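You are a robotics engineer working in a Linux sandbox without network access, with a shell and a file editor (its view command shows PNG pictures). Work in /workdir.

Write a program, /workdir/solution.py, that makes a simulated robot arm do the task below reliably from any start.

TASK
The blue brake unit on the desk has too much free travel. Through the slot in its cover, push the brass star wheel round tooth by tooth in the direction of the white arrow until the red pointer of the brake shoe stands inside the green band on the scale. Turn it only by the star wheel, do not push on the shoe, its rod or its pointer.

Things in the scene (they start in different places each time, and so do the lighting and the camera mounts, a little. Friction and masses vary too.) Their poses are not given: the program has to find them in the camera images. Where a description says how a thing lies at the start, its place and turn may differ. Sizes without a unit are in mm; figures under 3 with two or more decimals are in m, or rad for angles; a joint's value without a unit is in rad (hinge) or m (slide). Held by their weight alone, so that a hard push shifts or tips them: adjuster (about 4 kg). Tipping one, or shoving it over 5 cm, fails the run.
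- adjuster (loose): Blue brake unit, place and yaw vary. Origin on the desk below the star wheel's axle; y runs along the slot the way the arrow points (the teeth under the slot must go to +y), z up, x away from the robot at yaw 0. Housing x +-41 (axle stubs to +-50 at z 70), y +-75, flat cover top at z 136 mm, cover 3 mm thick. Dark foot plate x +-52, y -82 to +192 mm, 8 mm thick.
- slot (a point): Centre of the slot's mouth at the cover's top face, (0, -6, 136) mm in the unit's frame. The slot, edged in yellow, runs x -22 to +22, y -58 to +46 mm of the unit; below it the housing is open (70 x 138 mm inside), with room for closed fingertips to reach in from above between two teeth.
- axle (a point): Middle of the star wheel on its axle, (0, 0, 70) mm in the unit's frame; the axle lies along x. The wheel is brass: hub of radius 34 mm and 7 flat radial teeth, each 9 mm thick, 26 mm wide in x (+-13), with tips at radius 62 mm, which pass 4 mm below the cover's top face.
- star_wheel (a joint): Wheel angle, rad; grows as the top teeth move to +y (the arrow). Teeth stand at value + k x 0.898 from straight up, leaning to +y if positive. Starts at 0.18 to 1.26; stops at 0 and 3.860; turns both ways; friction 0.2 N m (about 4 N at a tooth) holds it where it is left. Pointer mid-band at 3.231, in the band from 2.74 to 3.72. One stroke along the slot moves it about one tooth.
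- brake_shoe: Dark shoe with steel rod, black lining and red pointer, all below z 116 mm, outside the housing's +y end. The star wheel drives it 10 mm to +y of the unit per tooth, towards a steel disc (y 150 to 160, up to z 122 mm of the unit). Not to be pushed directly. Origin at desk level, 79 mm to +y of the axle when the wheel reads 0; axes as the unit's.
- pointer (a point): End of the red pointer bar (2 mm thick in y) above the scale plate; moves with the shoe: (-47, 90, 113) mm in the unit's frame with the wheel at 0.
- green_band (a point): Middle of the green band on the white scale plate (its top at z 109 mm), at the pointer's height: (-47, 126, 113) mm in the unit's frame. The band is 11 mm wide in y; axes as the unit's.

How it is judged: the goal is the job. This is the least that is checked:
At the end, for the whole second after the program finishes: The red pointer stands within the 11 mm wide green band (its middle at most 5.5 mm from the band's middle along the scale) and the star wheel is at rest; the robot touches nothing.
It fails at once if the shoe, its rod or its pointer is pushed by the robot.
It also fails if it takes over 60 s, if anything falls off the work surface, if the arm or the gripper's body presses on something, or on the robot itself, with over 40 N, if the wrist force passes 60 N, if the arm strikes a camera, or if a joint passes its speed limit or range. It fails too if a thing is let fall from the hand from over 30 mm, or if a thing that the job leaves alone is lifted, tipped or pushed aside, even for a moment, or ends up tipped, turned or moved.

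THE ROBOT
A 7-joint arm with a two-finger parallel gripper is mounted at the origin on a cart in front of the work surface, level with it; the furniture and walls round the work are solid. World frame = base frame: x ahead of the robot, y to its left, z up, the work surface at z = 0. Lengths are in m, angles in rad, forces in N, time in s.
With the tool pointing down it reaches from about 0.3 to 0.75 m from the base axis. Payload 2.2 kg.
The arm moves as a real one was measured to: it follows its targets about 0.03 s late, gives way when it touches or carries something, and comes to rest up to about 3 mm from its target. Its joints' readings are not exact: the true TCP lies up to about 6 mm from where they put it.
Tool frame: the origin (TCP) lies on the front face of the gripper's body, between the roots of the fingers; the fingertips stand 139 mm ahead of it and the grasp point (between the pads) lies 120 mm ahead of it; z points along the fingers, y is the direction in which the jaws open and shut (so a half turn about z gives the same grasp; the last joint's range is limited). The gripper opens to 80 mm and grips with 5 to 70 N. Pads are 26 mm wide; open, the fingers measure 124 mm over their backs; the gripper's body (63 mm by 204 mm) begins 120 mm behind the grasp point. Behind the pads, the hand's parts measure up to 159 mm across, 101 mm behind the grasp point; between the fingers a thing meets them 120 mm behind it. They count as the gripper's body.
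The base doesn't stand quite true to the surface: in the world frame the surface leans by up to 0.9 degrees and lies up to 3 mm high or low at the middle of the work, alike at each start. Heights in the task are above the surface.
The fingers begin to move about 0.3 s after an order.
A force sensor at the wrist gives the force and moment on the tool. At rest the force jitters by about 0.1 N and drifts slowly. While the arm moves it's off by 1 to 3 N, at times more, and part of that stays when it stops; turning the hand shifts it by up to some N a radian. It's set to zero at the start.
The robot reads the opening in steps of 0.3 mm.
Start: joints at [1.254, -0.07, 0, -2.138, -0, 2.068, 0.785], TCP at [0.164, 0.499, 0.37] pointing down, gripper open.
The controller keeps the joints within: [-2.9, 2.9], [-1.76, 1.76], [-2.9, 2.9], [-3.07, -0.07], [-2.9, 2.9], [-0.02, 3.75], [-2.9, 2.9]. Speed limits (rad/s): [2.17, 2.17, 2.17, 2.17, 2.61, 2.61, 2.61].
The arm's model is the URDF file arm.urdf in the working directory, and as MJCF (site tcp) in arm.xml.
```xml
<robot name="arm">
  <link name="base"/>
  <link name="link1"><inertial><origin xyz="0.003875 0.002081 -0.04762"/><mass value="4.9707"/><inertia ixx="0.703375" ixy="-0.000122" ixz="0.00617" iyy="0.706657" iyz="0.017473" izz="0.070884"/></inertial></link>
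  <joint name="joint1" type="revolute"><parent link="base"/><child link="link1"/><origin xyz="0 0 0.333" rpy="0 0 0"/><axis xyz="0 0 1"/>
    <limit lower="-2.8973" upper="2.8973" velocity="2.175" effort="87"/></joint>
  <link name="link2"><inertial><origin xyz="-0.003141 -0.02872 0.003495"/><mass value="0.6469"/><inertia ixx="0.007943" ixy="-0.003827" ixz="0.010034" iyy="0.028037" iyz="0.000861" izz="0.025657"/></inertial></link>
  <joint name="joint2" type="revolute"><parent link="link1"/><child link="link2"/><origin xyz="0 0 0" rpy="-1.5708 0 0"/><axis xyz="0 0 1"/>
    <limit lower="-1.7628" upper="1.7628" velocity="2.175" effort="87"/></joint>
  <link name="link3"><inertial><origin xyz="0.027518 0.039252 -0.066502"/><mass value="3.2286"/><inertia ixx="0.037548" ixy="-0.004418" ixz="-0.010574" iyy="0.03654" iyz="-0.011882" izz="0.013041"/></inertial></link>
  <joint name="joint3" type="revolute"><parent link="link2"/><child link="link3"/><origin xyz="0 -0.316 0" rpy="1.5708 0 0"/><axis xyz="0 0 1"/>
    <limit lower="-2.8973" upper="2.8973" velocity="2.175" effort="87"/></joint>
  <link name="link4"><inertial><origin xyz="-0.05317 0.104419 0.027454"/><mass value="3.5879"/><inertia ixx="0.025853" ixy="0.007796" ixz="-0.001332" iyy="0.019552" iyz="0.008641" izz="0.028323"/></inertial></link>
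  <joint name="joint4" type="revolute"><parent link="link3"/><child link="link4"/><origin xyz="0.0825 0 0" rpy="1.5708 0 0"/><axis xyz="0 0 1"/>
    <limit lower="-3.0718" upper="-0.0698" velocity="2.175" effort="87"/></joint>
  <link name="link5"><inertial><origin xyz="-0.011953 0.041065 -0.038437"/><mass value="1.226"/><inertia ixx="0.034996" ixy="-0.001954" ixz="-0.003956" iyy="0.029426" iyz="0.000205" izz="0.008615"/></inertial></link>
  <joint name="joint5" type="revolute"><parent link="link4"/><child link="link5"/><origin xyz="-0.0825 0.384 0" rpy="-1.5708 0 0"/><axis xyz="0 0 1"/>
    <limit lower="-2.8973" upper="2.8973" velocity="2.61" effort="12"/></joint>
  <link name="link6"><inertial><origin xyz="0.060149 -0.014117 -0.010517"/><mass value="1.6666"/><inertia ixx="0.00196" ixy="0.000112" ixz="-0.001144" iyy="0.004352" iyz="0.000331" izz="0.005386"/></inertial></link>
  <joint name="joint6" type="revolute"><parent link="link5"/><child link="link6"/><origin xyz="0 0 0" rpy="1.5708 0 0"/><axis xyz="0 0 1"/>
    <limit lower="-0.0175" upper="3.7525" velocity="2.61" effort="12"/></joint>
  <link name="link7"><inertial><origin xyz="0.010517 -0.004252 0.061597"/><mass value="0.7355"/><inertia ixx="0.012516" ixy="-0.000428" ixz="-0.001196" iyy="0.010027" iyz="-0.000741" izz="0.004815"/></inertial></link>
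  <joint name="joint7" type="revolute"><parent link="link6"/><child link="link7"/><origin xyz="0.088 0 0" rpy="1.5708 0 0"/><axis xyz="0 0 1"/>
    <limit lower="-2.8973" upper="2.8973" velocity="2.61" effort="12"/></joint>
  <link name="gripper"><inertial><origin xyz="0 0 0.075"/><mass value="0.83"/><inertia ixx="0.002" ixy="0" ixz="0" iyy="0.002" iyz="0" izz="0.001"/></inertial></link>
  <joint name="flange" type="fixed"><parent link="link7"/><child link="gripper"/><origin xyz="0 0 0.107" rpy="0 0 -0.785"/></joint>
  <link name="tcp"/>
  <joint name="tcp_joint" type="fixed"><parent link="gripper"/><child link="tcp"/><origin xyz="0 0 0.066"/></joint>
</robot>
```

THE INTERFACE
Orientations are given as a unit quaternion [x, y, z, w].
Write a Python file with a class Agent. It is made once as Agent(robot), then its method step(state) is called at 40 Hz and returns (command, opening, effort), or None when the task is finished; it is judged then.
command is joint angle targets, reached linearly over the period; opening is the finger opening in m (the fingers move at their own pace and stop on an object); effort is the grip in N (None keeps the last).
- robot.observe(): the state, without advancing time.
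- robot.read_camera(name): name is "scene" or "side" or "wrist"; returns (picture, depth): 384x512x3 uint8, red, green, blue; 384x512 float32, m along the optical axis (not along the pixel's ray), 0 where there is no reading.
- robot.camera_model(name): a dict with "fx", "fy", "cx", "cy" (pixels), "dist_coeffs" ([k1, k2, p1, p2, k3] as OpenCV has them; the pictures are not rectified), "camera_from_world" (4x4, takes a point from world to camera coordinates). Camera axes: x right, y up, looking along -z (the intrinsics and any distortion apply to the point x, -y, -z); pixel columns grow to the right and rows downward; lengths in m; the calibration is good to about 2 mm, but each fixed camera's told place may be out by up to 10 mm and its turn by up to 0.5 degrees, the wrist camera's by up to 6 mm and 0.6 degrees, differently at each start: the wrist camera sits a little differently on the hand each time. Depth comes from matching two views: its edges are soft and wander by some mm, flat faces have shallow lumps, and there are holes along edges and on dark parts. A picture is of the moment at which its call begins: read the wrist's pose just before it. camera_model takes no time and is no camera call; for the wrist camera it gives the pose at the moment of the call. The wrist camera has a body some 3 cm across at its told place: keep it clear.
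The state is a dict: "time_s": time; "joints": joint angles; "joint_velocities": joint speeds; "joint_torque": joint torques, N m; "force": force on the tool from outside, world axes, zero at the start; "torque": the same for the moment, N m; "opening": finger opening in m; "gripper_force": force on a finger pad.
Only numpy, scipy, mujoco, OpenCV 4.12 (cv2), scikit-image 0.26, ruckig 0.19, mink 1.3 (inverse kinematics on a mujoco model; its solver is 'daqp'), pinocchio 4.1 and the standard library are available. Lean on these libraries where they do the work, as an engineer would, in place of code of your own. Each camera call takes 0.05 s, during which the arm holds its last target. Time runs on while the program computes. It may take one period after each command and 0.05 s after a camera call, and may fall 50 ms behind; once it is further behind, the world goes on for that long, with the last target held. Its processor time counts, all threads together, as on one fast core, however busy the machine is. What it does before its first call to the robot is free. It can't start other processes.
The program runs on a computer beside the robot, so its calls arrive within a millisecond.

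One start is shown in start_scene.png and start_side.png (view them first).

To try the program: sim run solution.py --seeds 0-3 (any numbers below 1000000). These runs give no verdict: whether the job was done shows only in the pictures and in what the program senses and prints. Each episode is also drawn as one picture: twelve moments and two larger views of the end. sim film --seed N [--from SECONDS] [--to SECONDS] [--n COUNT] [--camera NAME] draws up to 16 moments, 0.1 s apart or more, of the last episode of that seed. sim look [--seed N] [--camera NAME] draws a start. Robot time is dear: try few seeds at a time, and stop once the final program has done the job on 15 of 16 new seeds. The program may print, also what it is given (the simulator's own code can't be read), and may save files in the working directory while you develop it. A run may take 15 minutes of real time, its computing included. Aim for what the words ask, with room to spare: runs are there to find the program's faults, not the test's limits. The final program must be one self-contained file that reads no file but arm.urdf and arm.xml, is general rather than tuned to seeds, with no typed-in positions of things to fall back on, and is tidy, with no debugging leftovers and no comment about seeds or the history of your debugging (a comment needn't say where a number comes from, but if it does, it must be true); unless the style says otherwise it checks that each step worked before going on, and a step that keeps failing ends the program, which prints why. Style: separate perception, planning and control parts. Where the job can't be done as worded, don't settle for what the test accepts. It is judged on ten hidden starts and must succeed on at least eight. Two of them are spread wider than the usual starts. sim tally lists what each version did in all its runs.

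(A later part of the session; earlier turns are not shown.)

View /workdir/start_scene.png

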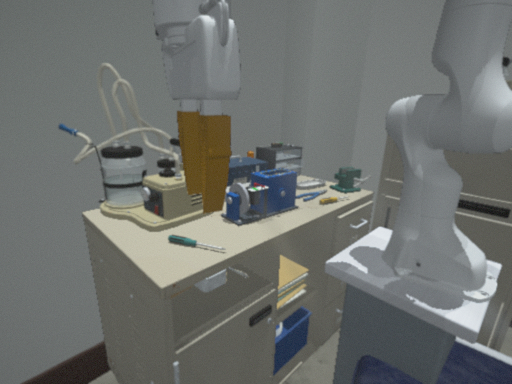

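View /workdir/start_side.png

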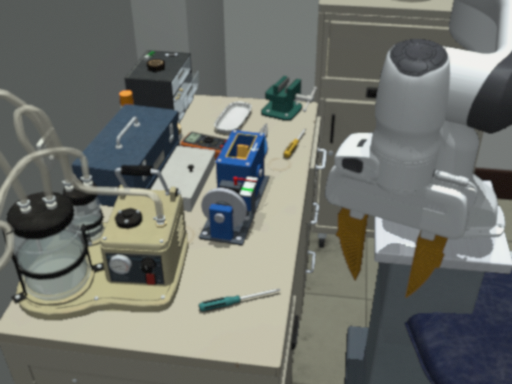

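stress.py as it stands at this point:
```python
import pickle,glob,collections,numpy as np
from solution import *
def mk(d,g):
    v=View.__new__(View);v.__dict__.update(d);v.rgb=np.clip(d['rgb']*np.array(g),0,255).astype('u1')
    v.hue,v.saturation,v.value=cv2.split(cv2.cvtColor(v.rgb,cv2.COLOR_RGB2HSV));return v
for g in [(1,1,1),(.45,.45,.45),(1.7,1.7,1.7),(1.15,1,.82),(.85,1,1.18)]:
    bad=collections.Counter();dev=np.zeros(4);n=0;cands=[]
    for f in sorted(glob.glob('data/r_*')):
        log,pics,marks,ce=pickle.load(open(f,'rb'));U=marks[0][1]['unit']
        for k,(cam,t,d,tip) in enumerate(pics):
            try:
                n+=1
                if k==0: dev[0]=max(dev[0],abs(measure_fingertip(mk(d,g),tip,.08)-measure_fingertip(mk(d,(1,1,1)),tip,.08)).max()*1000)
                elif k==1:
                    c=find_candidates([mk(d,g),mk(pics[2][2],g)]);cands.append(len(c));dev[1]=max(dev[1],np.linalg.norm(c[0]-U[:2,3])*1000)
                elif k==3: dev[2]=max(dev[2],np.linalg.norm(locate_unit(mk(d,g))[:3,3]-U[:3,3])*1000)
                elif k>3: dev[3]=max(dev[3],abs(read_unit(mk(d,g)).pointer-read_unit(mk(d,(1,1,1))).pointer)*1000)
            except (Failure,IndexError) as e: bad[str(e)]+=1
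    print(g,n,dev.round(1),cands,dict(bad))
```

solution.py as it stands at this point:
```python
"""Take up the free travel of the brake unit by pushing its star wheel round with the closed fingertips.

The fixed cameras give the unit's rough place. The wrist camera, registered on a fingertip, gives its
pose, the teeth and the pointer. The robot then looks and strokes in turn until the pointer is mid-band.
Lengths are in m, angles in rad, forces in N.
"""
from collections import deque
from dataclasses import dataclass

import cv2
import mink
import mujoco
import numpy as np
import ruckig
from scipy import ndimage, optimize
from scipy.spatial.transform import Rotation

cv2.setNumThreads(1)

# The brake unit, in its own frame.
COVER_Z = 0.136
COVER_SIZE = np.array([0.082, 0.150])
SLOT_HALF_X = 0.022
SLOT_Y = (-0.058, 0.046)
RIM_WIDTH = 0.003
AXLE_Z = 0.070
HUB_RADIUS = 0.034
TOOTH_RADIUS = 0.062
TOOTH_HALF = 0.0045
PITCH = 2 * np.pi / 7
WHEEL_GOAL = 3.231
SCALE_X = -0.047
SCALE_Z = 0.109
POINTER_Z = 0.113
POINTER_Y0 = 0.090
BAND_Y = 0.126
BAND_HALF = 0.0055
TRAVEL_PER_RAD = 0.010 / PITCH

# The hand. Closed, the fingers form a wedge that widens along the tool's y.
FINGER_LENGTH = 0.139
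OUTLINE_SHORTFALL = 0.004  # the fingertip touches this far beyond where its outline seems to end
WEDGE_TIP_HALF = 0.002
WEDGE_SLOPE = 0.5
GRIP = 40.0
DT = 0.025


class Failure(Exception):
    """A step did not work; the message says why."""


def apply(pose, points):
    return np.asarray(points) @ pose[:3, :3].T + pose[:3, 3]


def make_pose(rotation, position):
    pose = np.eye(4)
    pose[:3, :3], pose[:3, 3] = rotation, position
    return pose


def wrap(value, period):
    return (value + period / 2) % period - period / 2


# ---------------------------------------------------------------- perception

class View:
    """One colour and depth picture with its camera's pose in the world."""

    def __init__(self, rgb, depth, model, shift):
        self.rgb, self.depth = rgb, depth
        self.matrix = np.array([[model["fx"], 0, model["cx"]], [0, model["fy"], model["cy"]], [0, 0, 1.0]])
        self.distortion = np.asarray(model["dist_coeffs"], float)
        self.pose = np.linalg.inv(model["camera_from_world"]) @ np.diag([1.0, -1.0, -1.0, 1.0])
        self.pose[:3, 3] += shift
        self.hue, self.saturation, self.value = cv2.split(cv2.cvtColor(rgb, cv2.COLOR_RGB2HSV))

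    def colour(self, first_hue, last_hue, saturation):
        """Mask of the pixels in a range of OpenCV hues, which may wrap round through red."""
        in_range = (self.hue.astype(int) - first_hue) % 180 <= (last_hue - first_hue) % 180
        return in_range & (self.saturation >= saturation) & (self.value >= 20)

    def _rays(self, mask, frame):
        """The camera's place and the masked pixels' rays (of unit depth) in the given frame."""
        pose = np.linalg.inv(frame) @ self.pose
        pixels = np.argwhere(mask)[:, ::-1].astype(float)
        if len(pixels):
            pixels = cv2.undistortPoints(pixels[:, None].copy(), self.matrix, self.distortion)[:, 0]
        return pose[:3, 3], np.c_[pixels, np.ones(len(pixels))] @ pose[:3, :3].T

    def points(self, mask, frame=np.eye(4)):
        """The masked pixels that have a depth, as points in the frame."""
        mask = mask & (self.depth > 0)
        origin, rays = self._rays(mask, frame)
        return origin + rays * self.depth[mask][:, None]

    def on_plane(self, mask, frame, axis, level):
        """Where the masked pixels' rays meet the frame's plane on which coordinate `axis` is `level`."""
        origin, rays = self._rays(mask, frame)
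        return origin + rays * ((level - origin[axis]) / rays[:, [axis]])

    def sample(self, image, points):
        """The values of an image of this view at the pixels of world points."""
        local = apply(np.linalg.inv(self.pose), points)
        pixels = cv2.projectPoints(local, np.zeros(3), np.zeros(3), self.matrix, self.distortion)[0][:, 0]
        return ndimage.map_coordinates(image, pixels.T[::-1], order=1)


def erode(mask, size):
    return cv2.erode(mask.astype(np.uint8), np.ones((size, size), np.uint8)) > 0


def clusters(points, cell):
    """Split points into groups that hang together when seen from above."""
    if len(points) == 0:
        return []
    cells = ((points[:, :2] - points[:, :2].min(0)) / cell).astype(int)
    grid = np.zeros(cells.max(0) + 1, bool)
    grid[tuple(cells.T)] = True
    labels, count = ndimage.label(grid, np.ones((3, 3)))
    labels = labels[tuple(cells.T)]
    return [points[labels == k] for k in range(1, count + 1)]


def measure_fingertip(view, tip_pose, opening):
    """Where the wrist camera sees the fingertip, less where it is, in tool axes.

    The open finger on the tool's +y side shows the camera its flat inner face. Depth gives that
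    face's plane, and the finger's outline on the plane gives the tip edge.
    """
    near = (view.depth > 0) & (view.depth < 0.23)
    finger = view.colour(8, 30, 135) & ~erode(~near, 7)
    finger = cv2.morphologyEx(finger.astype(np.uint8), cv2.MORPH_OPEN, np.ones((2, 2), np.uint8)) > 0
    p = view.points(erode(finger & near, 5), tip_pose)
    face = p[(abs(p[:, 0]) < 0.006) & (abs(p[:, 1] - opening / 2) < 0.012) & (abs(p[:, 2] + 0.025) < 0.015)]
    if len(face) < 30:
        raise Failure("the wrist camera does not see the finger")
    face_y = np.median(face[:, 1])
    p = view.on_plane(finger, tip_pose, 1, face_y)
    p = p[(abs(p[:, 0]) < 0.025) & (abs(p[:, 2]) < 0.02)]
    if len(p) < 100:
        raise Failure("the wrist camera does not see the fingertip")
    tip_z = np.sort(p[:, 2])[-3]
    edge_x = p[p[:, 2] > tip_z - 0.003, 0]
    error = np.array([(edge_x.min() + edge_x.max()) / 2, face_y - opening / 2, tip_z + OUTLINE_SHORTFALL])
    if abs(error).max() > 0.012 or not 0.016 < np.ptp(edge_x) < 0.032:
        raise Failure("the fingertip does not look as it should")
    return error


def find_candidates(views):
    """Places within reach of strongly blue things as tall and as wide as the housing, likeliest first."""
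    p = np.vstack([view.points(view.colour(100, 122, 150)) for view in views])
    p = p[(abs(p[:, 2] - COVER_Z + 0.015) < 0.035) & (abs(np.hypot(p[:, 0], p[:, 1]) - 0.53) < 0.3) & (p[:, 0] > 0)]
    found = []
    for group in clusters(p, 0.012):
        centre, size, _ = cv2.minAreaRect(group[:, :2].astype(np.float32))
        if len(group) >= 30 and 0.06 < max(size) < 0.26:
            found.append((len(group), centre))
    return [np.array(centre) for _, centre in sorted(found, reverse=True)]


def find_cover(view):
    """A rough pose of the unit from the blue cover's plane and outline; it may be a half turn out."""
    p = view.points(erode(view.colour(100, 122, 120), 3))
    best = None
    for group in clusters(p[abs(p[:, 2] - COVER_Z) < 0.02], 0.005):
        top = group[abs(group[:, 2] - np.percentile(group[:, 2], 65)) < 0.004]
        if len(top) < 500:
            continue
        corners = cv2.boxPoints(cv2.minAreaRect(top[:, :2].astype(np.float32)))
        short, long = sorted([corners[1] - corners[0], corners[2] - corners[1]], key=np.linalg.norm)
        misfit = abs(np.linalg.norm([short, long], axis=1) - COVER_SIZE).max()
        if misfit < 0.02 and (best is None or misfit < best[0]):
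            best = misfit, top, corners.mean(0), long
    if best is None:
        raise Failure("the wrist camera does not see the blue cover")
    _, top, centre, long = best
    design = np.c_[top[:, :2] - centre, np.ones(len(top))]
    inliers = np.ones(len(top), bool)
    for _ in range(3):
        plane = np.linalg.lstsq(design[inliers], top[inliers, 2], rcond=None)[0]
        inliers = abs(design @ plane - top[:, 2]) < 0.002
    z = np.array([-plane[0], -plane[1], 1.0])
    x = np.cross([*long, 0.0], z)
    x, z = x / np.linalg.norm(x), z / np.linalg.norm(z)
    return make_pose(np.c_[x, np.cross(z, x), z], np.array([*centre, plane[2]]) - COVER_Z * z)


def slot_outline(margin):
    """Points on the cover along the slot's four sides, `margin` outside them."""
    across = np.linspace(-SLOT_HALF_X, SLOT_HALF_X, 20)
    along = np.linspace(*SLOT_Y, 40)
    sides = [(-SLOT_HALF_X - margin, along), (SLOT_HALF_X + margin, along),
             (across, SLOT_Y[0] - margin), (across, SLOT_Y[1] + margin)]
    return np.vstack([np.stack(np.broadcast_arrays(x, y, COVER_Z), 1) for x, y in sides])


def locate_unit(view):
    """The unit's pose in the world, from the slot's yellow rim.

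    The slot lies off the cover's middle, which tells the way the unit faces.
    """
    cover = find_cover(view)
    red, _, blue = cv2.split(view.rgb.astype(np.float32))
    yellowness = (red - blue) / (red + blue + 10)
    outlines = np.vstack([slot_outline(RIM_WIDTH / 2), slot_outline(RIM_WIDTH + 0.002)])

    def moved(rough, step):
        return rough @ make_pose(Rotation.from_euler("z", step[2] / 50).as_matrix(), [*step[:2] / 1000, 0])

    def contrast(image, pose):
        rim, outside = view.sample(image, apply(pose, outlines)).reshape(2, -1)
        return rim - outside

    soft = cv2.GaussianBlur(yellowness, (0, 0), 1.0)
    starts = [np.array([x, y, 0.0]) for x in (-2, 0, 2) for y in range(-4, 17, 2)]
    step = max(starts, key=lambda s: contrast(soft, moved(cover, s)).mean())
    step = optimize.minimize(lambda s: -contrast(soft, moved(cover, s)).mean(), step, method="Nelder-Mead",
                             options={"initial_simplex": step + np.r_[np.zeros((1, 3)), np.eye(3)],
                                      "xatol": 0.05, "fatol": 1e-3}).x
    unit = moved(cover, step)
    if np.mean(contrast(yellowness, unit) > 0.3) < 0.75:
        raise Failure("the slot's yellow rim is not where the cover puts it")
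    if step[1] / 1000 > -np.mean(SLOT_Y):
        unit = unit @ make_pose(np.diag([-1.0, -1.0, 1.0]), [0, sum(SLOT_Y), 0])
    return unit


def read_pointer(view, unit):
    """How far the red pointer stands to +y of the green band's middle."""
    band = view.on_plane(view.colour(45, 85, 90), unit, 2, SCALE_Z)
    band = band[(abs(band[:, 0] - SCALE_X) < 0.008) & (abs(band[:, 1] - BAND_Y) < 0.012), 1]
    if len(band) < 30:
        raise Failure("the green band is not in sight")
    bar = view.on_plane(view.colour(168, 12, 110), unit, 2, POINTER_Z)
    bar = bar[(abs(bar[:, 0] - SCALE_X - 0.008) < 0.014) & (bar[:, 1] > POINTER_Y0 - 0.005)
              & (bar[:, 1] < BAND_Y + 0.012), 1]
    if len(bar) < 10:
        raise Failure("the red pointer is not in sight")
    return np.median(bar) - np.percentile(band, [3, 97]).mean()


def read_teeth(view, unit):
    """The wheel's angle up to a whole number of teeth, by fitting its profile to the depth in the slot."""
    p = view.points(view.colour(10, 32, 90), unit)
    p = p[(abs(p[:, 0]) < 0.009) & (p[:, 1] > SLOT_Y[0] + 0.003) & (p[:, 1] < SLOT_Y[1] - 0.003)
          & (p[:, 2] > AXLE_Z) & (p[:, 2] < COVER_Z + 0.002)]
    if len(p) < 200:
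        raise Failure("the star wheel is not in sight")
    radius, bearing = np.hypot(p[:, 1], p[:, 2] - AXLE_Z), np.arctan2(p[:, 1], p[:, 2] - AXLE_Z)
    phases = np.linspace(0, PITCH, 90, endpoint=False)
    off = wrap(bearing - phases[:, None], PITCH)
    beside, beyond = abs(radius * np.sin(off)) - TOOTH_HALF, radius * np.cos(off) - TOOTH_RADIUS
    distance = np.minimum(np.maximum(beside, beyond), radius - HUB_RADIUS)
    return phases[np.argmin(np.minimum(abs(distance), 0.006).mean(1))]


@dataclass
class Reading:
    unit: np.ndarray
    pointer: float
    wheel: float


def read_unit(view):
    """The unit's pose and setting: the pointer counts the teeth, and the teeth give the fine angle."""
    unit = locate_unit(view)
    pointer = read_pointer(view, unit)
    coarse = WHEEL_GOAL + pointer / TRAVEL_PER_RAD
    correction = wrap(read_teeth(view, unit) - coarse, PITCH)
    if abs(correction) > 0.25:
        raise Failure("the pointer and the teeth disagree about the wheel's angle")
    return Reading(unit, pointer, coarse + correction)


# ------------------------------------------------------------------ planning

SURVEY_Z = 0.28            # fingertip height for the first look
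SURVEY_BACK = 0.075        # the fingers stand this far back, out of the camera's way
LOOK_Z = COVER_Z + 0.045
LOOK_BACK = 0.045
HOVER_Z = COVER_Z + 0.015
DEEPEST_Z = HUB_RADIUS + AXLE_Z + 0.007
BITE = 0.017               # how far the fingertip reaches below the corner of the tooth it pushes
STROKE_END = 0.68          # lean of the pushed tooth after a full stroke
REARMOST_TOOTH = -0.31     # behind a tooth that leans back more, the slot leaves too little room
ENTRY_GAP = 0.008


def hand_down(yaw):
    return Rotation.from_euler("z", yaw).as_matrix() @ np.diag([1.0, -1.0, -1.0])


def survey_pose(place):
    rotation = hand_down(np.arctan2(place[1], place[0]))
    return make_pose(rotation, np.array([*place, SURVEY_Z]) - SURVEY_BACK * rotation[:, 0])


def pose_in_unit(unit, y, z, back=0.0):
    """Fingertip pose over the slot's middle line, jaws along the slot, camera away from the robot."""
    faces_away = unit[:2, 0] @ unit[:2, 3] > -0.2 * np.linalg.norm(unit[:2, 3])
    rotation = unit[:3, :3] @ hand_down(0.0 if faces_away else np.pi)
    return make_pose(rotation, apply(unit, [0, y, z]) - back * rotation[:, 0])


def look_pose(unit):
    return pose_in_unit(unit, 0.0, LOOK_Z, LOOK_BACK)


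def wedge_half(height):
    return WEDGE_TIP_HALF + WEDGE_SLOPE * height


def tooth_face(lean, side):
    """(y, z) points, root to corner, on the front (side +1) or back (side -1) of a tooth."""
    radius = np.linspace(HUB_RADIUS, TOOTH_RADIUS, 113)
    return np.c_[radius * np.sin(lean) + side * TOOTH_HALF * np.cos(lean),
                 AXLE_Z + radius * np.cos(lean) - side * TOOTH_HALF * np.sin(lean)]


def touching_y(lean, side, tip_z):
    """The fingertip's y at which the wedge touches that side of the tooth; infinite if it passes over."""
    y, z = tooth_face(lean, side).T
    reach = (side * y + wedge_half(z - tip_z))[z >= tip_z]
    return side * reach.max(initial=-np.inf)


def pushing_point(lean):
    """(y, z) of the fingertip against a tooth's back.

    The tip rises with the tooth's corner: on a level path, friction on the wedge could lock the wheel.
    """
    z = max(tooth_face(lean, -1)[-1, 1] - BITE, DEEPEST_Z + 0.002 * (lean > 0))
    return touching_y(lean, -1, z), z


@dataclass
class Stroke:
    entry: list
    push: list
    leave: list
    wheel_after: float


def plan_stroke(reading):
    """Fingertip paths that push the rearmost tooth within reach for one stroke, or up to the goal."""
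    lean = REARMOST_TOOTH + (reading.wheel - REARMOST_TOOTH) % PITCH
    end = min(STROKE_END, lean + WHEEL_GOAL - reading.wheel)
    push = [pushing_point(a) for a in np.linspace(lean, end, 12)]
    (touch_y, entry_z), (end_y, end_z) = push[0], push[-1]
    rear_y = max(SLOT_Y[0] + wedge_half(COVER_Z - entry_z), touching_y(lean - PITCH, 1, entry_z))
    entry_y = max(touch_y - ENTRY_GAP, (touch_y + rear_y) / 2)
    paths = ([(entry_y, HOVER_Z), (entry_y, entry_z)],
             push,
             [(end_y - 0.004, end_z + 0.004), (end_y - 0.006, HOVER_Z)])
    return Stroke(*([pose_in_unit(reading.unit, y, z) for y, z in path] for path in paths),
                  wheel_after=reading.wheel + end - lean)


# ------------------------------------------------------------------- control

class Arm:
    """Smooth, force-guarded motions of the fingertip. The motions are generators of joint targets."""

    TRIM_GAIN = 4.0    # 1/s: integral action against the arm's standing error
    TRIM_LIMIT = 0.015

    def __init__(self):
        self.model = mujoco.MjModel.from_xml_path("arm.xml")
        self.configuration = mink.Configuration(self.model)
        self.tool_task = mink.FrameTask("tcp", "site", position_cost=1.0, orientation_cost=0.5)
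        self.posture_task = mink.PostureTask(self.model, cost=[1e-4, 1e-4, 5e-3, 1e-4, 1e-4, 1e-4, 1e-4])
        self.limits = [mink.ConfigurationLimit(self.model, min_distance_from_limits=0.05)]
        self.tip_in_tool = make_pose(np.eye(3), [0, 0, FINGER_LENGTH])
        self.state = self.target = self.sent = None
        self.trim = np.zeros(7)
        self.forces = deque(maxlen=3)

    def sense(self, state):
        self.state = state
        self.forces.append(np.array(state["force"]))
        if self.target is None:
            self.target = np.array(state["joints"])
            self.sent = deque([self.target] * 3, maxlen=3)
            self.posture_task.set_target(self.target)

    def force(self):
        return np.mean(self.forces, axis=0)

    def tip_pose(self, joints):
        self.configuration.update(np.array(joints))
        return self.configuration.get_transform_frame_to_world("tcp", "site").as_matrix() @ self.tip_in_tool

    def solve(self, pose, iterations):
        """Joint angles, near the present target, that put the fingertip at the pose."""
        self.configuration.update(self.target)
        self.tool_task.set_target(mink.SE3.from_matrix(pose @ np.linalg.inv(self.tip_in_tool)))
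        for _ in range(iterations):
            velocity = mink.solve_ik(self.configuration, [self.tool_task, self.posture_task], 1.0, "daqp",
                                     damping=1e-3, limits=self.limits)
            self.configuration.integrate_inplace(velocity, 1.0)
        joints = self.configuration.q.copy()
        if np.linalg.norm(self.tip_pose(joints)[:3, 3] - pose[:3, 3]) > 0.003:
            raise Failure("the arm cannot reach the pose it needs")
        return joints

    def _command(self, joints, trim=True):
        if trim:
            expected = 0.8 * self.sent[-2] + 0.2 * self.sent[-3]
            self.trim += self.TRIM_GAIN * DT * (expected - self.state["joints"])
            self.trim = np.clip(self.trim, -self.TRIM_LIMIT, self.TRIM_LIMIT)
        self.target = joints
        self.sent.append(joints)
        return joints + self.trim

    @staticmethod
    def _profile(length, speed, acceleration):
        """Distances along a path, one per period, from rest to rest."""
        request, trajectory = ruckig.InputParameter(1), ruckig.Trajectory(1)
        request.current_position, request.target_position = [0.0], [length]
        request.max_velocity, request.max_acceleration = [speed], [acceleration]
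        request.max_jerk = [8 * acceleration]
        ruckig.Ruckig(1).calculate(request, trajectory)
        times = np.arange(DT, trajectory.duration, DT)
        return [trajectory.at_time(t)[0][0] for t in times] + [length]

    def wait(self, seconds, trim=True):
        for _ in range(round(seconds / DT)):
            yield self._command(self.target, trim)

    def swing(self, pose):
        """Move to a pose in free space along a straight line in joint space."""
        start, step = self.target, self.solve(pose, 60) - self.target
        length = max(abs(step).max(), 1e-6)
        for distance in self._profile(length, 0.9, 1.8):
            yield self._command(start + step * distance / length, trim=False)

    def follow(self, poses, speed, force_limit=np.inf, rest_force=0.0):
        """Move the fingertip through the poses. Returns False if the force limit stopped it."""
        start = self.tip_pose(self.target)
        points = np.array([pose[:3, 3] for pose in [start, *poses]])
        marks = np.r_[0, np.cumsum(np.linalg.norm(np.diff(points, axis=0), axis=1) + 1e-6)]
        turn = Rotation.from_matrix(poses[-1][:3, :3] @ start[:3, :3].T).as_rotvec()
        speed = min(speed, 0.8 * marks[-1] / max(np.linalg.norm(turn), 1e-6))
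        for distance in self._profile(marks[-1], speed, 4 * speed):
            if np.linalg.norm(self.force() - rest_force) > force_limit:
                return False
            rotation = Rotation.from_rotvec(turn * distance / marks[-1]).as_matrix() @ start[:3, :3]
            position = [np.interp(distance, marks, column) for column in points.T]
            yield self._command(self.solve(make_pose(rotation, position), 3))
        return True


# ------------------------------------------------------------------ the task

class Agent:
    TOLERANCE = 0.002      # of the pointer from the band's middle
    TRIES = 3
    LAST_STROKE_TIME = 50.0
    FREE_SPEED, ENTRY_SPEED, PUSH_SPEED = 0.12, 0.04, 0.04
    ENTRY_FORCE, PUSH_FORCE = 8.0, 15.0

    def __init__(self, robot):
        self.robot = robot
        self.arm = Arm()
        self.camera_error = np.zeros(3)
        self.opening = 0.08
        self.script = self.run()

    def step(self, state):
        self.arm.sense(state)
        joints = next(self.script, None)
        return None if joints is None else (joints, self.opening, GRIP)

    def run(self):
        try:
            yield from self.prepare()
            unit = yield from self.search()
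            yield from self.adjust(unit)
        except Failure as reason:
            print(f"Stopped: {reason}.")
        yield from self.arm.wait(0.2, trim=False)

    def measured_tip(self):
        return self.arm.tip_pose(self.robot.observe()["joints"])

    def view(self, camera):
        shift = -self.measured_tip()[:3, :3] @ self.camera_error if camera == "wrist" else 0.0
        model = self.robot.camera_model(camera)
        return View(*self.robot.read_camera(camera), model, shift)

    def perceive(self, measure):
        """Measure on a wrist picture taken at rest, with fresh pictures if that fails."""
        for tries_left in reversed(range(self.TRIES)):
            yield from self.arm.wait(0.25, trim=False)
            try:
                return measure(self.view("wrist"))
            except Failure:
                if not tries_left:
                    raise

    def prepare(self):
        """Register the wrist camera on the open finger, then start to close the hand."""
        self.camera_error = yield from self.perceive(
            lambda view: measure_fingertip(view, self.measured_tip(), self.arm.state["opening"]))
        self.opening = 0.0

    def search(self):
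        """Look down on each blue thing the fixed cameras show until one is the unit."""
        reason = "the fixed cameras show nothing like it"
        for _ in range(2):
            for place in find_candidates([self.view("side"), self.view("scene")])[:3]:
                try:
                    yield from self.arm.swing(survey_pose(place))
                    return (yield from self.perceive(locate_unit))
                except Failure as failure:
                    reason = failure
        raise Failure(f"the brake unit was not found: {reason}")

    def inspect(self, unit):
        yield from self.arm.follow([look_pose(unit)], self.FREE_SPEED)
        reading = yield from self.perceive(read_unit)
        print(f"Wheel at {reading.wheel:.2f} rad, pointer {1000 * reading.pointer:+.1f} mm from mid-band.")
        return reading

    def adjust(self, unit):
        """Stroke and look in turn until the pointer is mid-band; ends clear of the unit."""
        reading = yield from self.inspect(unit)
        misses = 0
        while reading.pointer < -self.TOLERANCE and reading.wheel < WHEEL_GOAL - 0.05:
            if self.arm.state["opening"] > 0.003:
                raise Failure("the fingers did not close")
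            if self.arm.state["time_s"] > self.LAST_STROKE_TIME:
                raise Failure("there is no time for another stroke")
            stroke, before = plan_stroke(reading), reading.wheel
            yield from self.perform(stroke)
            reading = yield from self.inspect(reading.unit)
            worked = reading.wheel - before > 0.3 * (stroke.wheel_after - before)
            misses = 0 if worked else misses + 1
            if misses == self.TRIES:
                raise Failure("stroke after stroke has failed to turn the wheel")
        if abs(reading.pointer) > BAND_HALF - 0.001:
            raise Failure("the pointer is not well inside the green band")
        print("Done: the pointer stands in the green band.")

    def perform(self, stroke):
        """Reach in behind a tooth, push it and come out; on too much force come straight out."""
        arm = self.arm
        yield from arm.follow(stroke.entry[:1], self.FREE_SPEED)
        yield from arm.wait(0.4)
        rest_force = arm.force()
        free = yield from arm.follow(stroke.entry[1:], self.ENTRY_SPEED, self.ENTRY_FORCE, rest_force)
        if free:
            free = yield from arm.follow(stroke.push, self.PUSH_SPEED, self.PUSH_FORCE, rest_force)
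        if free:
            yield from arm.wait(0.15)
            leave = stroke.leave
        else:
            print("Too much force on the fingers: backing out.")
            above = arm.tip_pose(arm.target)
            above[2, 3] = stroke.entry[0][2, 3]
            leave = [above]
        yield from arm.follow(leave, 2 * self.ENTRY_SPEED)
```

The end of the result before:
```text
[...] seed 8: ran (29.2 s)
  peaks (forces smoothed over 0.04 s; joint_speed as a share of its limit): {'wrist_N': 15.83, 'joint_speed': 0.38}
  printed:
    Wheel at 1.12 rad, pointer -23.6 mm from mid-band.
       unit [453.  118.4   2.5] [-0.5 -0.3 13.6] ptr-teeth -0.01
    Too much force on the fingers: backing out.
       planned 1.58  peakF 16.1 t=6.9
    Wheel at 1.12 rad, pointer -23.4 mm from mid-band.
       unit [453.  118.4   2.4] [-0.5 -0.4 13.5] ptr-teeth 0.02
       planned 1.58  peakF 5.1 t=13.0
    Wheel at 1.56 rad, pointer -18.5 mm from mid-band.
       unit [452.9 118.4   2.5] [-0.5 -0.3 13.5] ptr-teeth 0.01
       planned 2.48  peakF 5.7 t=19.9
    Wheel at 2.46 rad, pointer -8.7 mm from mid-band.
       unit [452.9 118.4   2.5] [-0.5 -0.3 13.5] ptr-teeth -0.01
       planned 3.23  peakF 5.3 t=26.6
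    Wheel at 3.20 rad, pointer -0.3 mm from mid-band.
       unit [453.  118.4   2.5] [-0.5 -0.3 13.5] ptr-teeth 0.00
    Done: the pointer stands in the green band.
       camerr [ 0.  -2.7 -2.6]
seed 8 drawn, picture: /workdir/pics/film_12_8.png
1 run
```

```bash
cd /workdir; python - <<'E'
s=open('solution.py').read()
s=s.replace('''    finger = view.colour(8, 30, 135) & ~erode(~near, 7)
''','''    if not near.any():
        raise Failure("the wrist camera has no depth on the fingers")
    finger = view.colour(5, 35, 0.7 * np.median(view.saturation[near])) & ~erode(~near, 7)
''')
s=s.replace("erode(view.colour(100, 122, 120), 3)","erode(view.colour(95, 125, 70), 3)")
s=s.replace("def find_candidates(views):","def find_candidates(views, saturation):").replace("view.colour(100, 122, 150)","view.colour(95, 125, saturation)")
s=s.replace("Places within reach of strongly blue","Places within reach of blue")
s=s.replace('''        for _ in range(2):
            for place in find_candidates([self.view("side"), self.view("scene")])[:3]:''','''        for saturation in (150, 110):
            for place in find_candidates([self.view("side"), self.view("scene")], saturation)[:3]:''')
open('solution.py','w').write(s)
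E
sed -i 's/c=find_candidates(\[mk(d,g),mk(pics\[2\]\[2\],g)\])/vs=[mk(d,g),mk(pics[2][2],g)];c=find_candidates(vs,150) or find_candidates(vs,110)/' stress.py; python stress.py
python - <<'E'
exec(open('/workdir/stress.py').read().split('for g in')[0])
for f in sorted(glob.glob('data/r_*')):
    log,pics,marks,ce=pickle.load(open(f,'rb'));print((ce*1000).round(1),(measure_fingertip(mk(pics[0][2],(1,1,1)),pics[0][3],.08)*1000).round(1))
E
```

```text
(1, 1, 1) 78 [  0.  183.5   1.8   0. ] [1, 1, 1, 1, 1, 1, 1, 1, 2] {}
(0.45, 0.45, 0.45) 78 [ 0.3 29.4  1.8  0.1] [2, 1, 1, 1, 1, 1, 1, 1, 2] {}
(1.7, 1.7, 1.7) 78 [  0.3 183.5   1.8   0.3] [1, 1, 1, 1, 1, 1, 1, 1, 2] {}
(1.15, 1, 0.82) 78 [ 1.4 54.7  1.8  0.4] [1, 1, 1, 1, 1, 1, 1, 1, 1] {}
(0.85, 1, 1.18) 78 [ 1.1 21.5  1.7  0.3] [1, 1, 1, 1, 1, 2, 4, 1, 1] {'the wrist camera does not see the finger': 2}
[-2.6  0.9 -6.1] [-2.3  1.1 -1.4]
[-1.  -4.8 -7.3] [-1.3 -4.6 -2.2]
[-4.1  0.7 -2.8] [-4.1  0.9  1.2]
[ 1.1 -0.7 -6.9] [ 1.1 -0.5 -2.8]
[ 3.  -1.1 -1.9] [ 2.7 -0.9  2.6]
[ 4.4  1.  -2.3] [4.4 1.2 1.9]
[ 0.   1.  -8.4] [ 0.   1.2 -4.4]
[ 0.8 -1.7 -4.8] [ 0.8 -1.5 -0.8]
[ 0.  -2.7 -2.6] [-0.3 -2.5 -2.7]
```

```bash
cd /workdir; python - <<'E'
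exec(open('/workdir/stress.py').read().split('for g in')[0])
ims=[]
for f in sorted(glob.glob('data/r_*')):
    log,pics,marks,ce=pickle.load(open(f,'rb'));U=marks[0][1]['unit']
    for sat in(150,110):
        p=np.vstack([v.points(v.colour(95,125,sat)) for v in (mk(pics[k][2],(1,1,1)) for k in(1,2))])
        p = p[(abs(p[:, 2] - COVER_Z + 0.015) < 0.035) & (abs(np.hypot(p[:, 0], p[:, 1]) - 0.53) < 0.3) & (p[:, 0] > 0)]
        o=[]
        for g in clusters(p,.012):
            c,s,_=cv2.minAreaRect(g[:,:2].astype('f4'))
            if len(g)>=30:o.append((len(g),(np.array(c-U[:2,3])*1000).astype(int).tolist(),(np.sort(s)*1000).astype(int).tolist(),int(np.percentile(g[:,2],90)*1000)))
        print(sat,o)
    v=mk(pics[0][2],(1,1,1));ims.append(cv2.resize(v.rgb[190:330,320:460,::-1],None,fx=1.5,fy=1.5))
    print('   inner face hsv',[np.median(a[245:260,368:380]) for a in(v.hue,v.saturation,v.value)],np.median(v.saturation[(v.depth>0)&(v.depth<.23)]))
cv2.imwrite('m.png',np.hstack(ims))
E
```

View /workdir/m.png

```text
150 [(1057, [-5, -6], [97, 165], 124)]
110 [(1782, [-5, -20], [109, 199], 127)]
   inner face hsv [np.float64(19.0), np.float64(193.0), np.float64(69.0)] 190.0
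150 [(194, [-62, 166], [22, 45], 95), (1666, [-1, 7], [96, 179], 137)]
110 [(226, [-60, 165], [26, 47], 95), (1870, [0, 4], [96, 196], 137)]
   inner face hsv [np.float64(17.0), np.float64(164.0), np.float64(73.0)] 188.0
150 [(1645, [10, 11], [125, 182], 127)]
110 [(1858, [7, -10], [126, 229], 127)]
   inner face hsv [np.float64(18.0), np.float64(190.0), np.float64(62.0)] 194.0
150 [(1625, [17, 0], [129, 184], 145), (194, [-24, 174], [21, 46], 101)]
110 [(1832, [16, 4], [131, 207], 145), (226, [-22, 174], [25, 48], 101)]
   inner face hsv [np.float64(19.0), np.float64(187.0), np.float64(75.0)] 188.0
150 [(427, [-1, 10], [91, 217], 136)]
110 [(1503, [0, -2], [90, 247], 130)]
   inner face hsv [np.float64(18.0), np.float64(164.5), np.float64(58.0)] 182.0
150 [(1919, [0, -1], [96, 195], 134), (221, [8, 175], [22, 58], 92)]
110 [(2117, [7, -2], [110, 195], 135), (238, [10, 174], [24, 62], 93)]
   inner face hsv [np.float64(18.0), np.float64(190.0), np.float64(57.0)] 190.0
150 [(1050, [-2, 3], [96, 172], 138), (146, [-3, 178], [24, 46], 93)]
110 [(1758, [-2, -2], [97, 202], 138), (184, [-22, 187], [33, 94], 94), (49, [224, -47], [16, 137], 110)]
   inner face hsv [np.float64(18.0), np.float64(198.5), np.float64(57.0)] 198.0
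150 [(716, [-4, -11], [98, 188], 135), (171, [9, 181], [22, 54], 94)]
110 [(1897, [-1, -10], [104, 196], 133), (196, [11, 179], [26, 57], 94)]
   inner face hsv [np.float64(18.0), np.float64(200.5), np.float64(55.0)] 196.0
150 [(75, [-60, 173], [29, 63], 103), (73, [-23, 43], [60, 94], 143)]
110 [(226, [-52, 181], [46, 55], 103), (1062, [14, -4], [128, 192], 144)]
   inner face hsv [np.float64(17.0), np.float64(194.0), np.float64(60.0)] 196.0
```

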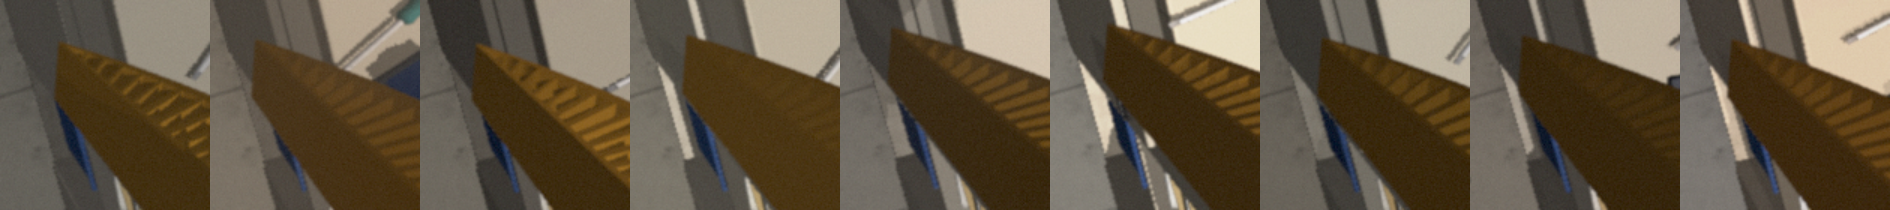

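```bash
cd /workdir; python - <<'E'
s=open('solution.py').read()
a=s.index("    if not near.any():"); b=s.index("    p = view.on_plane(finger")
s=s[:a]+'''    p = view.points(erode(near, 3), tip_pose)
    face = p[(abs(p[:, 0]) < 0.005) & (abs(p[:, 1] - opening / 2) < 0.012) & (abs(p[:, 2] + 0.025) < 0.015)]
    if len(face) < 30:
        raise Failure("the wrist camera does not see the finger")
    face_y = np.median(face[:, 1])
    face_saturation = np.median(view.sample(view.saturation, apply(tip_pose, face)))
    finger = view.colour(5, 35, 0.7 * face_saturation) & ~erode(~near, 7)
    finger = cv2.morphologyEx(finger.astype(np.uint8), cv2.MORPH_OPEN, np.ones((2, 2), np.uint8)) > 0
'''+s[b:]
s=s.replace("(150, 110)","(115, 80)").replace("0.06 < max(size) < 0.26","0.08 < max(size) < 0.30")
s=s.replace("view.colour(45, 85, 90)","view.colour(45, 85, 60)").replace("view.colour(168, 12, 110)","view.colour(168, 12, 75)").replace("view.colour(10, 32, 90)","view.colour(10, 32, 50)")
s=s.replace('''    bar = bar[(abs(bar[:, 0] - SCALE_X - 0.008) < 0.014) & (bar[:, 1] > POINTER_Y0 - 0.005)
              & (bar[:, 1] < BAND_Y + 0.012), 1]''','''    bar = bar[(abs(bar[:, 0] - SCALE_X) < 0.008) & (bar[:, 1] > POINTER_Y0 - 0.005) & (bar[:, 1] < BAND_Y + 0.012), 1]''')
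s=s.replace("contrast(yellowness, unit) > 0.3","contrast(yellowness, unit) > 0.2")
open('solution.py','w').write(s)
t=open('stress.py').read()
t=t.replace("d['rgb']*np.array(g),","d['rgb']*np.array(g[:3])+(g[3] if len(g)>3 else 0),").replace("(.85,1,1.18)]","(.85,1,1.18),(.9,.9,.9,20),(.8,.8,.8,40)]").replace("vs,150","vs,115").replace("vs,110","vs,80")
open('stress.py','w').write(t)
E
python stress.py
python - <<'E'
exec(open('/workdir/stress.py').read().split('for g in')[0])
for f in sorted(glob.glob('data/r_*')):
    log,pics,marks,ce=pickle.load(open(f,'rb'));print((ce*1000).round(1),(measure_fingertip(mk(pics[0][2],(1,1,1)),pics[0][3],.08)*1000).round(1),
     [round(1000*(read_unit(mk(p[2],(1,1,1))).pointer-m[1]['pointer']),1) for p,m in zip(pics[4:],[m for m in marks if len(m)==2])])
E
```

```text
(1, 1, 1) 78 [ 0.  21.6  1.8  0. ] [1, 1, 1, 1, 1, 1, 2, 1, 1] {}
(0.45, 0.45, 0.45) 78 [ 0.3 21.6  1.8  0.1] [1, 1, 1, 1, 1, 1, 2, 1, 1] {}
(1.7, 1.7, 1.7) 78 [ 0.3 21.6  1.8  0.5] [1, 1, 1, 1, 1, 1, 2, 1, 1] {}
(1.15, 1, 0.82) 78 [ 1.4 49.3  1.8  0.3] [1, 1, 1, 1, 1, 1, 1, 1, 1] {}
(0.85, 1, 1.18) 78 [ 1.1 17.6  1.7  0.3] [1, 1, 1, 1, 1, 1, 1, 1, 1] {}
(0.9, 0.9, 0.9, 20) 78 [ 0.3 15.9  1.8  0.2] [1, 1, 1, 1, 1, 1, 1, 1, 1] {}
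(0.8, 0.8, 0.8, 40) 78 [ 0.6 48.2  1.8  0.3] [1, 1, 1, 1, 1, 1, 1, 1, 1] {}
[-2.6  0.9 -6.1] [-2.6  1.  -1.5] [np.float64(0.0), np.float64(-0.4), np.float64(-0.4), np.float64(-0.3)]
[-1.  -4.8 -7.3] [-1.4 -4.6 -1.2] [np.float64(-0.2), np.float64(0.0), np.float64(0.1), np.float64(-0.4), np.float64(-0.2)]
[-4.1  0.7 -2.8] [-4.1  0.9  1.1] [np.float64(-0.2), np.float64(0.0), np.float64(-0.4), np.float64(-0.2)]
[ 1.1 -0.7 -6.9] [ 1.2 -0.6 -2.9] [np.float64(-0.0), np.float64(0.2), np.float64(-0.0), np.float64(-0.4), np.float64(-0.1)]
[ 3.  -1.1 -1.9] [ 2.9 -0.9  3. ] [np.float64(0.0), np.float64(0.3), np.float64(-0.1), np.float64(-0.2), np.float64(-0.0)]
[ 4.4  1.  -2.3] [4.4 1.2 1.9] [np.float64(0.2), np.float64(0.1), np.float64(0.1), np.float64(-0.3), np.float64(0.0)]
[ 0.   1.  -8.4] [ 0.1  1.2 -4.6] [np.float64(0.1), np.float64(0.1), np.float64(-0.3), np.float64(-0.1)]
[ 0.8 -1.7 -4.8] [ 0.7 -1.5 -0.6] [np.float64(-0.2), np.float64(-0.1), np.float64(-0.2), np.float64(-0.1), np.float64(0.1)]
[ 0.  -2.7 -2.6] [-0.3 -2.5 -2.7] [np.float64(0.3), np.float64(-0.1), np.float64(-0.2), np.float64(-0.3), np.float64(0.1)]
```

```bash
cd /workdir; sim run solution.py --seeds 1000-1007
```

```text
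seed 1000: ran (25.35 s)
  peaks (forces smoothed over 0.04 s; joint_speed as a share of its limit): {'wrist_N': 4.79, 'joint_speed': 0.44}
  printed:
    Wheel at 0.76 rad, pointer -27.7 mm from mid-band.
    Wheel at 1.57 rad, pointer -18.6 mm from mid-band.
    Wheel at 2.46 rad, pointer -8.9 mm from mid-band.
    Wheel at 3.22 rad, pointer -0.4 mm from mid-band.
    Done: the pointer stands in the green band.
seed 1001: ran (31.7 s)
  peaks (forces smoothed over 0.04 s; joint_speed as a share of its limit): {'wrist_N': 5.96, 'joint_speed': 0.44}
  printed:
    Wheel at 0.27 rad, pointer -33.0 mm from mid-band.
    Wheel at 0.66 rad, pointer -28.5 mm from mid-band.
    Wheel at 1.57 rad, pointer -18.6 mm from mid-band.
    Wheel at 2.46 rad, pointer -8.9 mm from mid-band.
    Wheel at 3.20 rad, pointer -0.4 mm from mid-band.
    Done: the pointer stands in the green band.
seed 1002: ran (31.15 s)
  peaks (forces smoothed over 0.04 s; joint_speed as a share of its limit): {'wrist_N': 5.41, 'joint_speed': 0.44}
  printed:
    Wheel at 0.54 rad, pointer -29.8 mm from mid-band.
    Wheel at 0.65 rad, pointer -28.7 mm from mid-band.
    Wheel at 1.56 rad, pointer -18.5 mm from mid-band.
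    Wheel at 2.46 rad, pointer -9.0 mm from mid-band.
    Wheel at 3.21 rad, pointer -0.3 mm from mid-band.
    Done: the pointer stands in the green band.
seed 1003: ran (25.02 s)
  peaks (forces smoothed over 0.04 s; joint_speed as a share of its limit): {'wrist_N': 4.94, 'joint_speed': 0.44}
  printed:
    Wheel at 0.99 rad, pointer -25.1 mm from mid-band.
    Wheel at 1.58 rad, pointer -18.5 mm from mid-band.
    Wheel at 2.47 rad, pointer -9.0 mm from mid-band.
    Wheel at 3.22 rad, pointer -0.2 mm from mid-band.
    Done: the pointer stands in the green band.
seed 1004: ran (25.22 s)
  peaks (forces smoothed over 0.04 s; joint_speed as a share of its limit): {'wrist_N': 4.92, 'joint_speed': 0.44}
  printed:
    Wheel at 0.85 rad, pointer -26.5 mm from mid-band.
    Wheel at 1.58 rad, pointer -18.6 mm from mid-band.
    Wheel at 2.46 rad, pointer -9.1 mm from mid-band.
    Wheel at 3.21 rad, pointer -0.3 mm from mid-band.
    Done: the pointer stands in the green band.
seed 1005: ran (24.62 s)
  peaks (forces smoothed over 0.04 s; joint_speed as a share of its limit): {'wrist_N': 5.21, 'joint_speed': 0.44}
  printed:
    Wheel at 1.09 rad, pointer -23.8 mm from mid-band.
    Wheel at 1.56 rad, pointer -18.7 mm from mid-band.
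    Wheel at 2.45 rad, pointer -9.0 mm from mid-band.
    Wheel at 3.21 rad, pointer -0.7 mm from mid-band.
    Done: the pointer stands in the green band.
seed 1006: ran (25.07 s)
  peaks (forces smoothed over 0.04 s; joint_speed as a share of its limit): {'wrist_N': 4.87, 'joint_speed': 0.44}
  printed:
    Wheel at 1.04 rad, pointer -24.2 mm from mid-band.
    Wheel at 1.56 rad, pointer -18.6 mm from mid-band.
    Wheel at 2.45 rad, pointer -9.0 mm from mid-band.
    Wheel at 3.21 rad, pointer -0.3 mm from mid-band.
    Done: the pointer stands in the green band.
seed 1007: ran (25.37 s)
  peaks (forces smoothed over 0.04 s; joint_speed as a share of its limit): {'wrist_N': 4.87, 'joint_speed': 0.44}
  printed:
    Wheel at 0.82 rad, pointer -27.0 mm from mid-band.
    Wheel at 1.58 rad, pointer -18.4 mm from mid-band.
    Wheel at 2.47 rad, pointer -8.9 mm from mid-band.
    Wheel at 3.21 rad, pointer -0.2 mm from mid-band.
    Done: the pointer stands in the green band.
seed 1000 drawn, picture: /workdir/pics/film_20_1000.png
seed 1001 drawn, picture: /workdir/pics/film_20_1001.png
seed 1002 drawn, picture: /workdir/pics/film_20_1002.png
seed 1003 drawn, picture: /workdir/pics/film_20_1003.png
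seed 1004 drawn, picture: /workdir/pics/film_20_1004.png
seed 1005 drawn, picture: /workdir/pics/film_20_1005.png
seed 1006 drawn, picture: /workdir/pics/film_20_1006.png
seed 1007 drawn, picture: /workdir/pics/film_20_1007.png
8 run
```

```bash
cd /workdir; sim run solution.py --seeds 1008-1015 | grep -v "drawn"; python -c "
import cv2,numpy as np,glob
a=[cv2.imread(glob.glob(f'pics/film_*_{s}.png')[0])[735:985,20:500] for s in range(1000,1016)]
cv2.imwrite('m.png',np.vstack([np.hstack(a[i:i+4]) for i in range(0,16,4)]))"; sim tally
```

View /workdir/m.png

```text
seed 1008: ran (24.62 s)
  peaks (forces smoothed over 0.04 s; joint_speed as a share of its limit): {'wrist_N': 5.62, 'joint_speed': 0.44}
  printed:
    Wheel at 1.24 rad, pointer -22.0 mm from mid-band.
    Wheel at 1.55 rad, pointer -18.7 mm from mid-band.
    Wheel at 2.46 rad, pointer -9.0 mm from mid-band.
    Wheel at 3.21 rad, pointer -0.2 mm from mid-band.
    Done: the pointer stands in the green band.
seed 1009: ran (24.85 s)
  peaks (forces smoothed over 0.04 s; joint_speed as a share of its limit): {'wrist_N': 4.87, 'joint_speed': 0.44}
  printed:
    Wheel at 1.07 rad, pointer -24.0 mm from mid-band.
    Wheel at 1.57 rad, pointer -18.5 mm from mid-band.
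    Wheel at 2.47 rad, pointer -8.9 mm from mid-band.
    Wheel at 3.22 rad, pointer -0.0 mm from mid-band.
    Done: the pointer stands in the green band.
seed 1010: ran (24.8 s)
  peaks (forces smoothed over 0.04 s; joint_speed as a share of its limit): {'wrist_N': 6.11, 'joint_speed': 0.44}
  printed:
    Wheel at 1.10 rad, pointer -23.5 mm from mid-band.
    Wheel at 1.56 rad, pointer -18.6 mm from mid-band.
    Wheel at 2.45 rad, pointer -8.9 mm from mid-band.
    Wheel at 3.20 rad, pointer -0.4 mm from mid-band.
    Done: the pointer stands in the green band.
seed 1011: ran (31.52 s)
  peaks (forces smoothed over 0.04 s; joint_speed as a share of its limit): {'wrist_N': 5.24, 'joint_speed': 0.44}
  printed:
    Wheel at 0.29 rad, pointer -32.5 mm from mid-band.
    Wheel at 0.66 rad, pointer -28.5 mm from mid-band.
    Wheel at 1.57 rad, pointer -18.4 mm from mid-band.
    Wheel at 2.46 rad, pointer -8.9 mm from mid-band.
    Wheel at 3.21 rad, pointer -0.3 mm from mid-band.
    Done: the pointer stands in the green band.
seed 1012: ran (25.4 s)
  peaks (forces smoothed over 0.04 s; joint_speed as a share of its limit): {'wrist_N': 4.7, 'joint_speed': 0.44}
  printed:
    Wheel at 0.71 rad, pointer -28.2 mm from mid-band.
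    Wheel at 1.56 rad, pointer -18.7 mm from mid-band.
    Wheel at 2.45 rad, pointer -9.1 mm from mid-band.
    Wheel at 3.21 rad, pointer -0.3 mm from mid-band.
    Done: the pointer stands in the green band.
seed 1013: ran (25.22 s)
  peaks (forces smoothed over 0.04 s; joint_speed as a share of its limit): {'wrist_N': 5.83, 'joint_speed': 0.44}
  printed:
    Wheel at 0.95 rad, pointer -25.3 mm from mid-band.
    Wheel at 1.56 rad, pointer -18.6 mm from mid-band.
    Wheel at 2.46 rad, pointer -8.9 mm from mid-band.
    Wheel at 3.20 rad, pointer -0.3 mm from mid-band.
    Done: the pointer stands in the green band.
seed 1014: ran (25.55 s)
  peaks (forces smoothed over 0.04 s; joint_speed as a share of its limit): {'wrist_N': 5.84, 'joint_speed': 0.44}
  printed:
    Wheel at 0.73 rad, pointer -27.9 mm from mid-band.
    Wheel at 1.56 rad, pointer -18.7 mm from mid-band.
    Wheel at 2.45 rad, pointer -9.0 mm from mid-band.
    Wheel at 3.20 rad, pointer -0.3 mm from mid-band.
    Done: the pointer stands in the green band.
seed 1015: ran (31.65 s)
  peaks (forces smoothed over 0.04 s; joint_speed as a share of its limit): {'wrist_N': 5.48, 'joint_speed': 0.44}
  printed:
    Wheel at 0.21 rad, pointer -33.4 mm from mid-band.
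    Wheel at 0.66 rad, pointer -28.7 mm from mid-band.
    Wheel at 1.56 rad, pointer -18.6 mm from mid-band.
    Wheel at 2.45 rad, pointer -8.8 mm from mid-band.
    Wheel at 3.20 rad, pointer -0.4 mm from mid-band.
    Done: the pointer stands in the green band.
8 run
version 1, probe.py: 1 runs, on seeds 0; peak wrist force 1 N, highest fall 0 mm, largest shift of a thing to be left alone 0 mm
version 2, dev.py: 2 runs, on seeds 0-1; peak wrist force 6 N, highest fall 0 mm, largest shift of a thing to be left alone 0 mm
version 3, dev.py: 6 runs, on seeds 2-7; peak wrist force 6 N, highest fall 0 mm, largest shift of a thing to be left alone 0 mm
version 4, touch.py: 2 runs, on seeds 5-6; peak wrist force 6 N, highest fall 0 mm, largest shift of a thing to be left alone 0 mm
version 5, inj.py: 1 runs, on seeds 8; peak wrist force 16 N, highest fall 0 mm, largest shift of a thing to be left alone 0 mm
version 6, solution.py as it stands: 16 runs, on seeds 1000-1015; peak wrist force 6 N, highest fall 0 mm, largest shift of a thing to be left alone 0 mm
```

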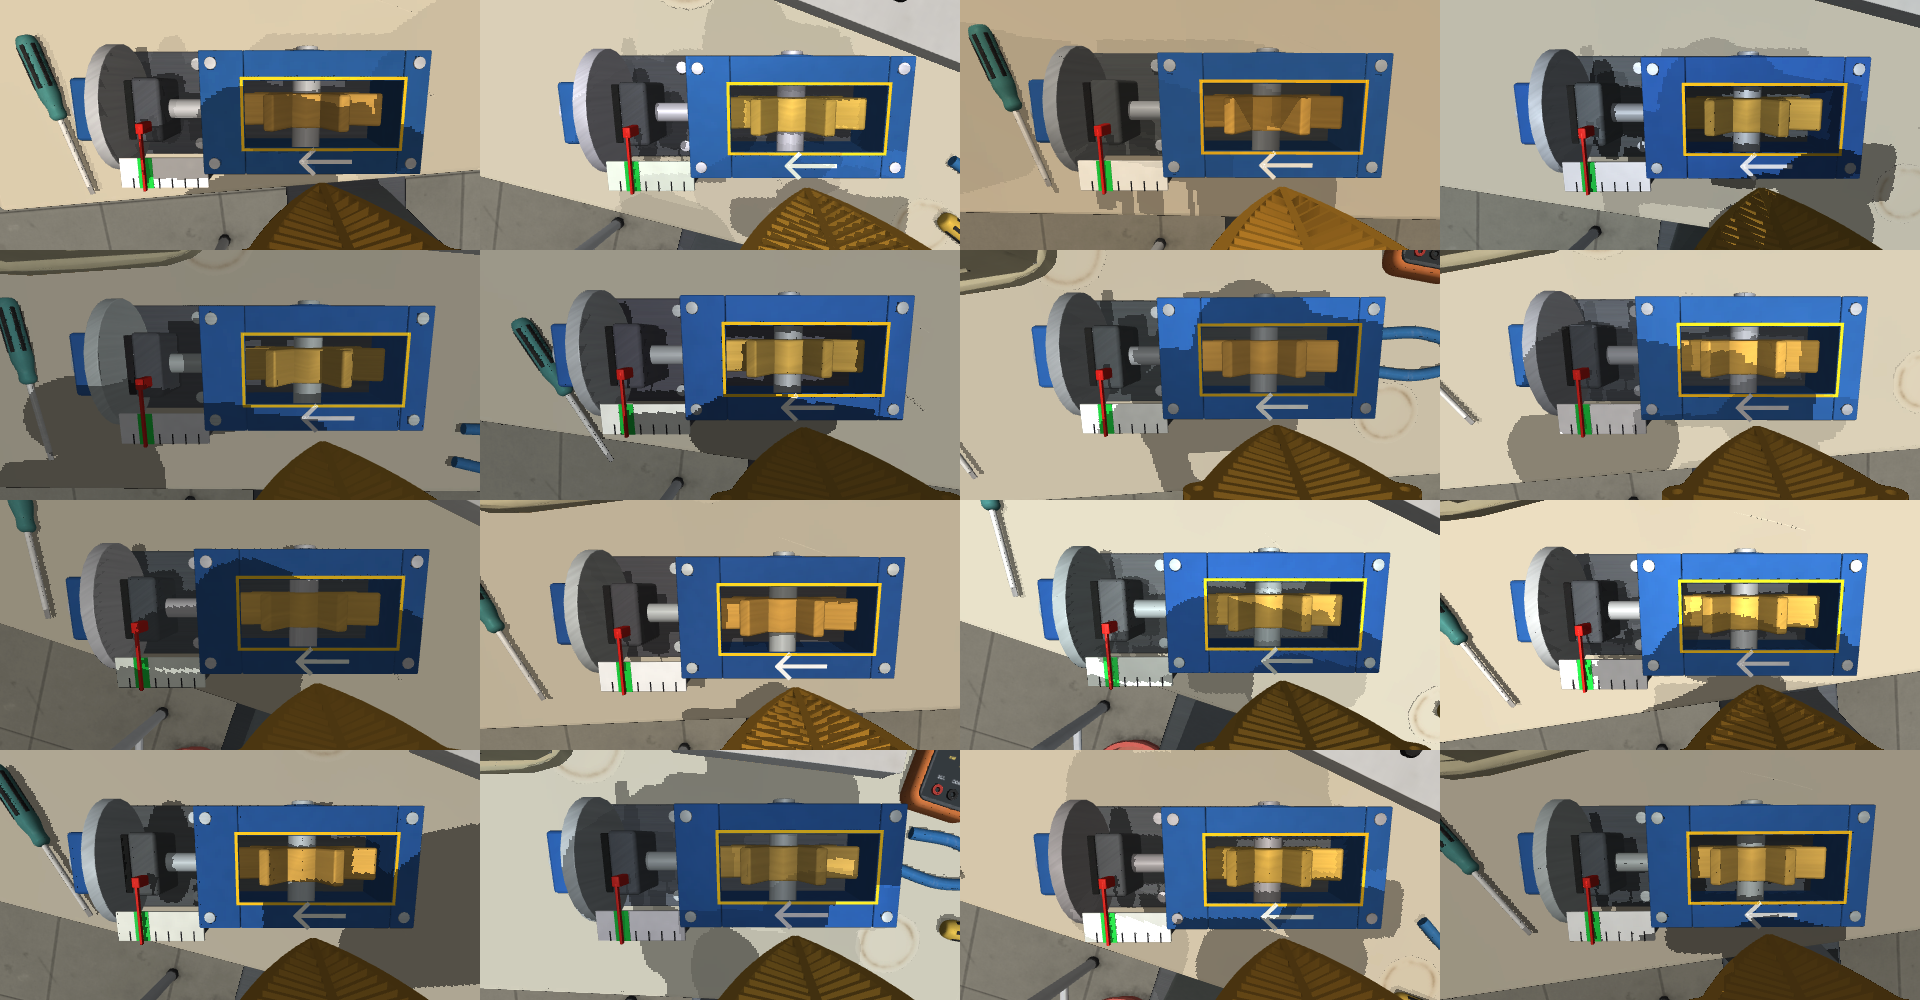

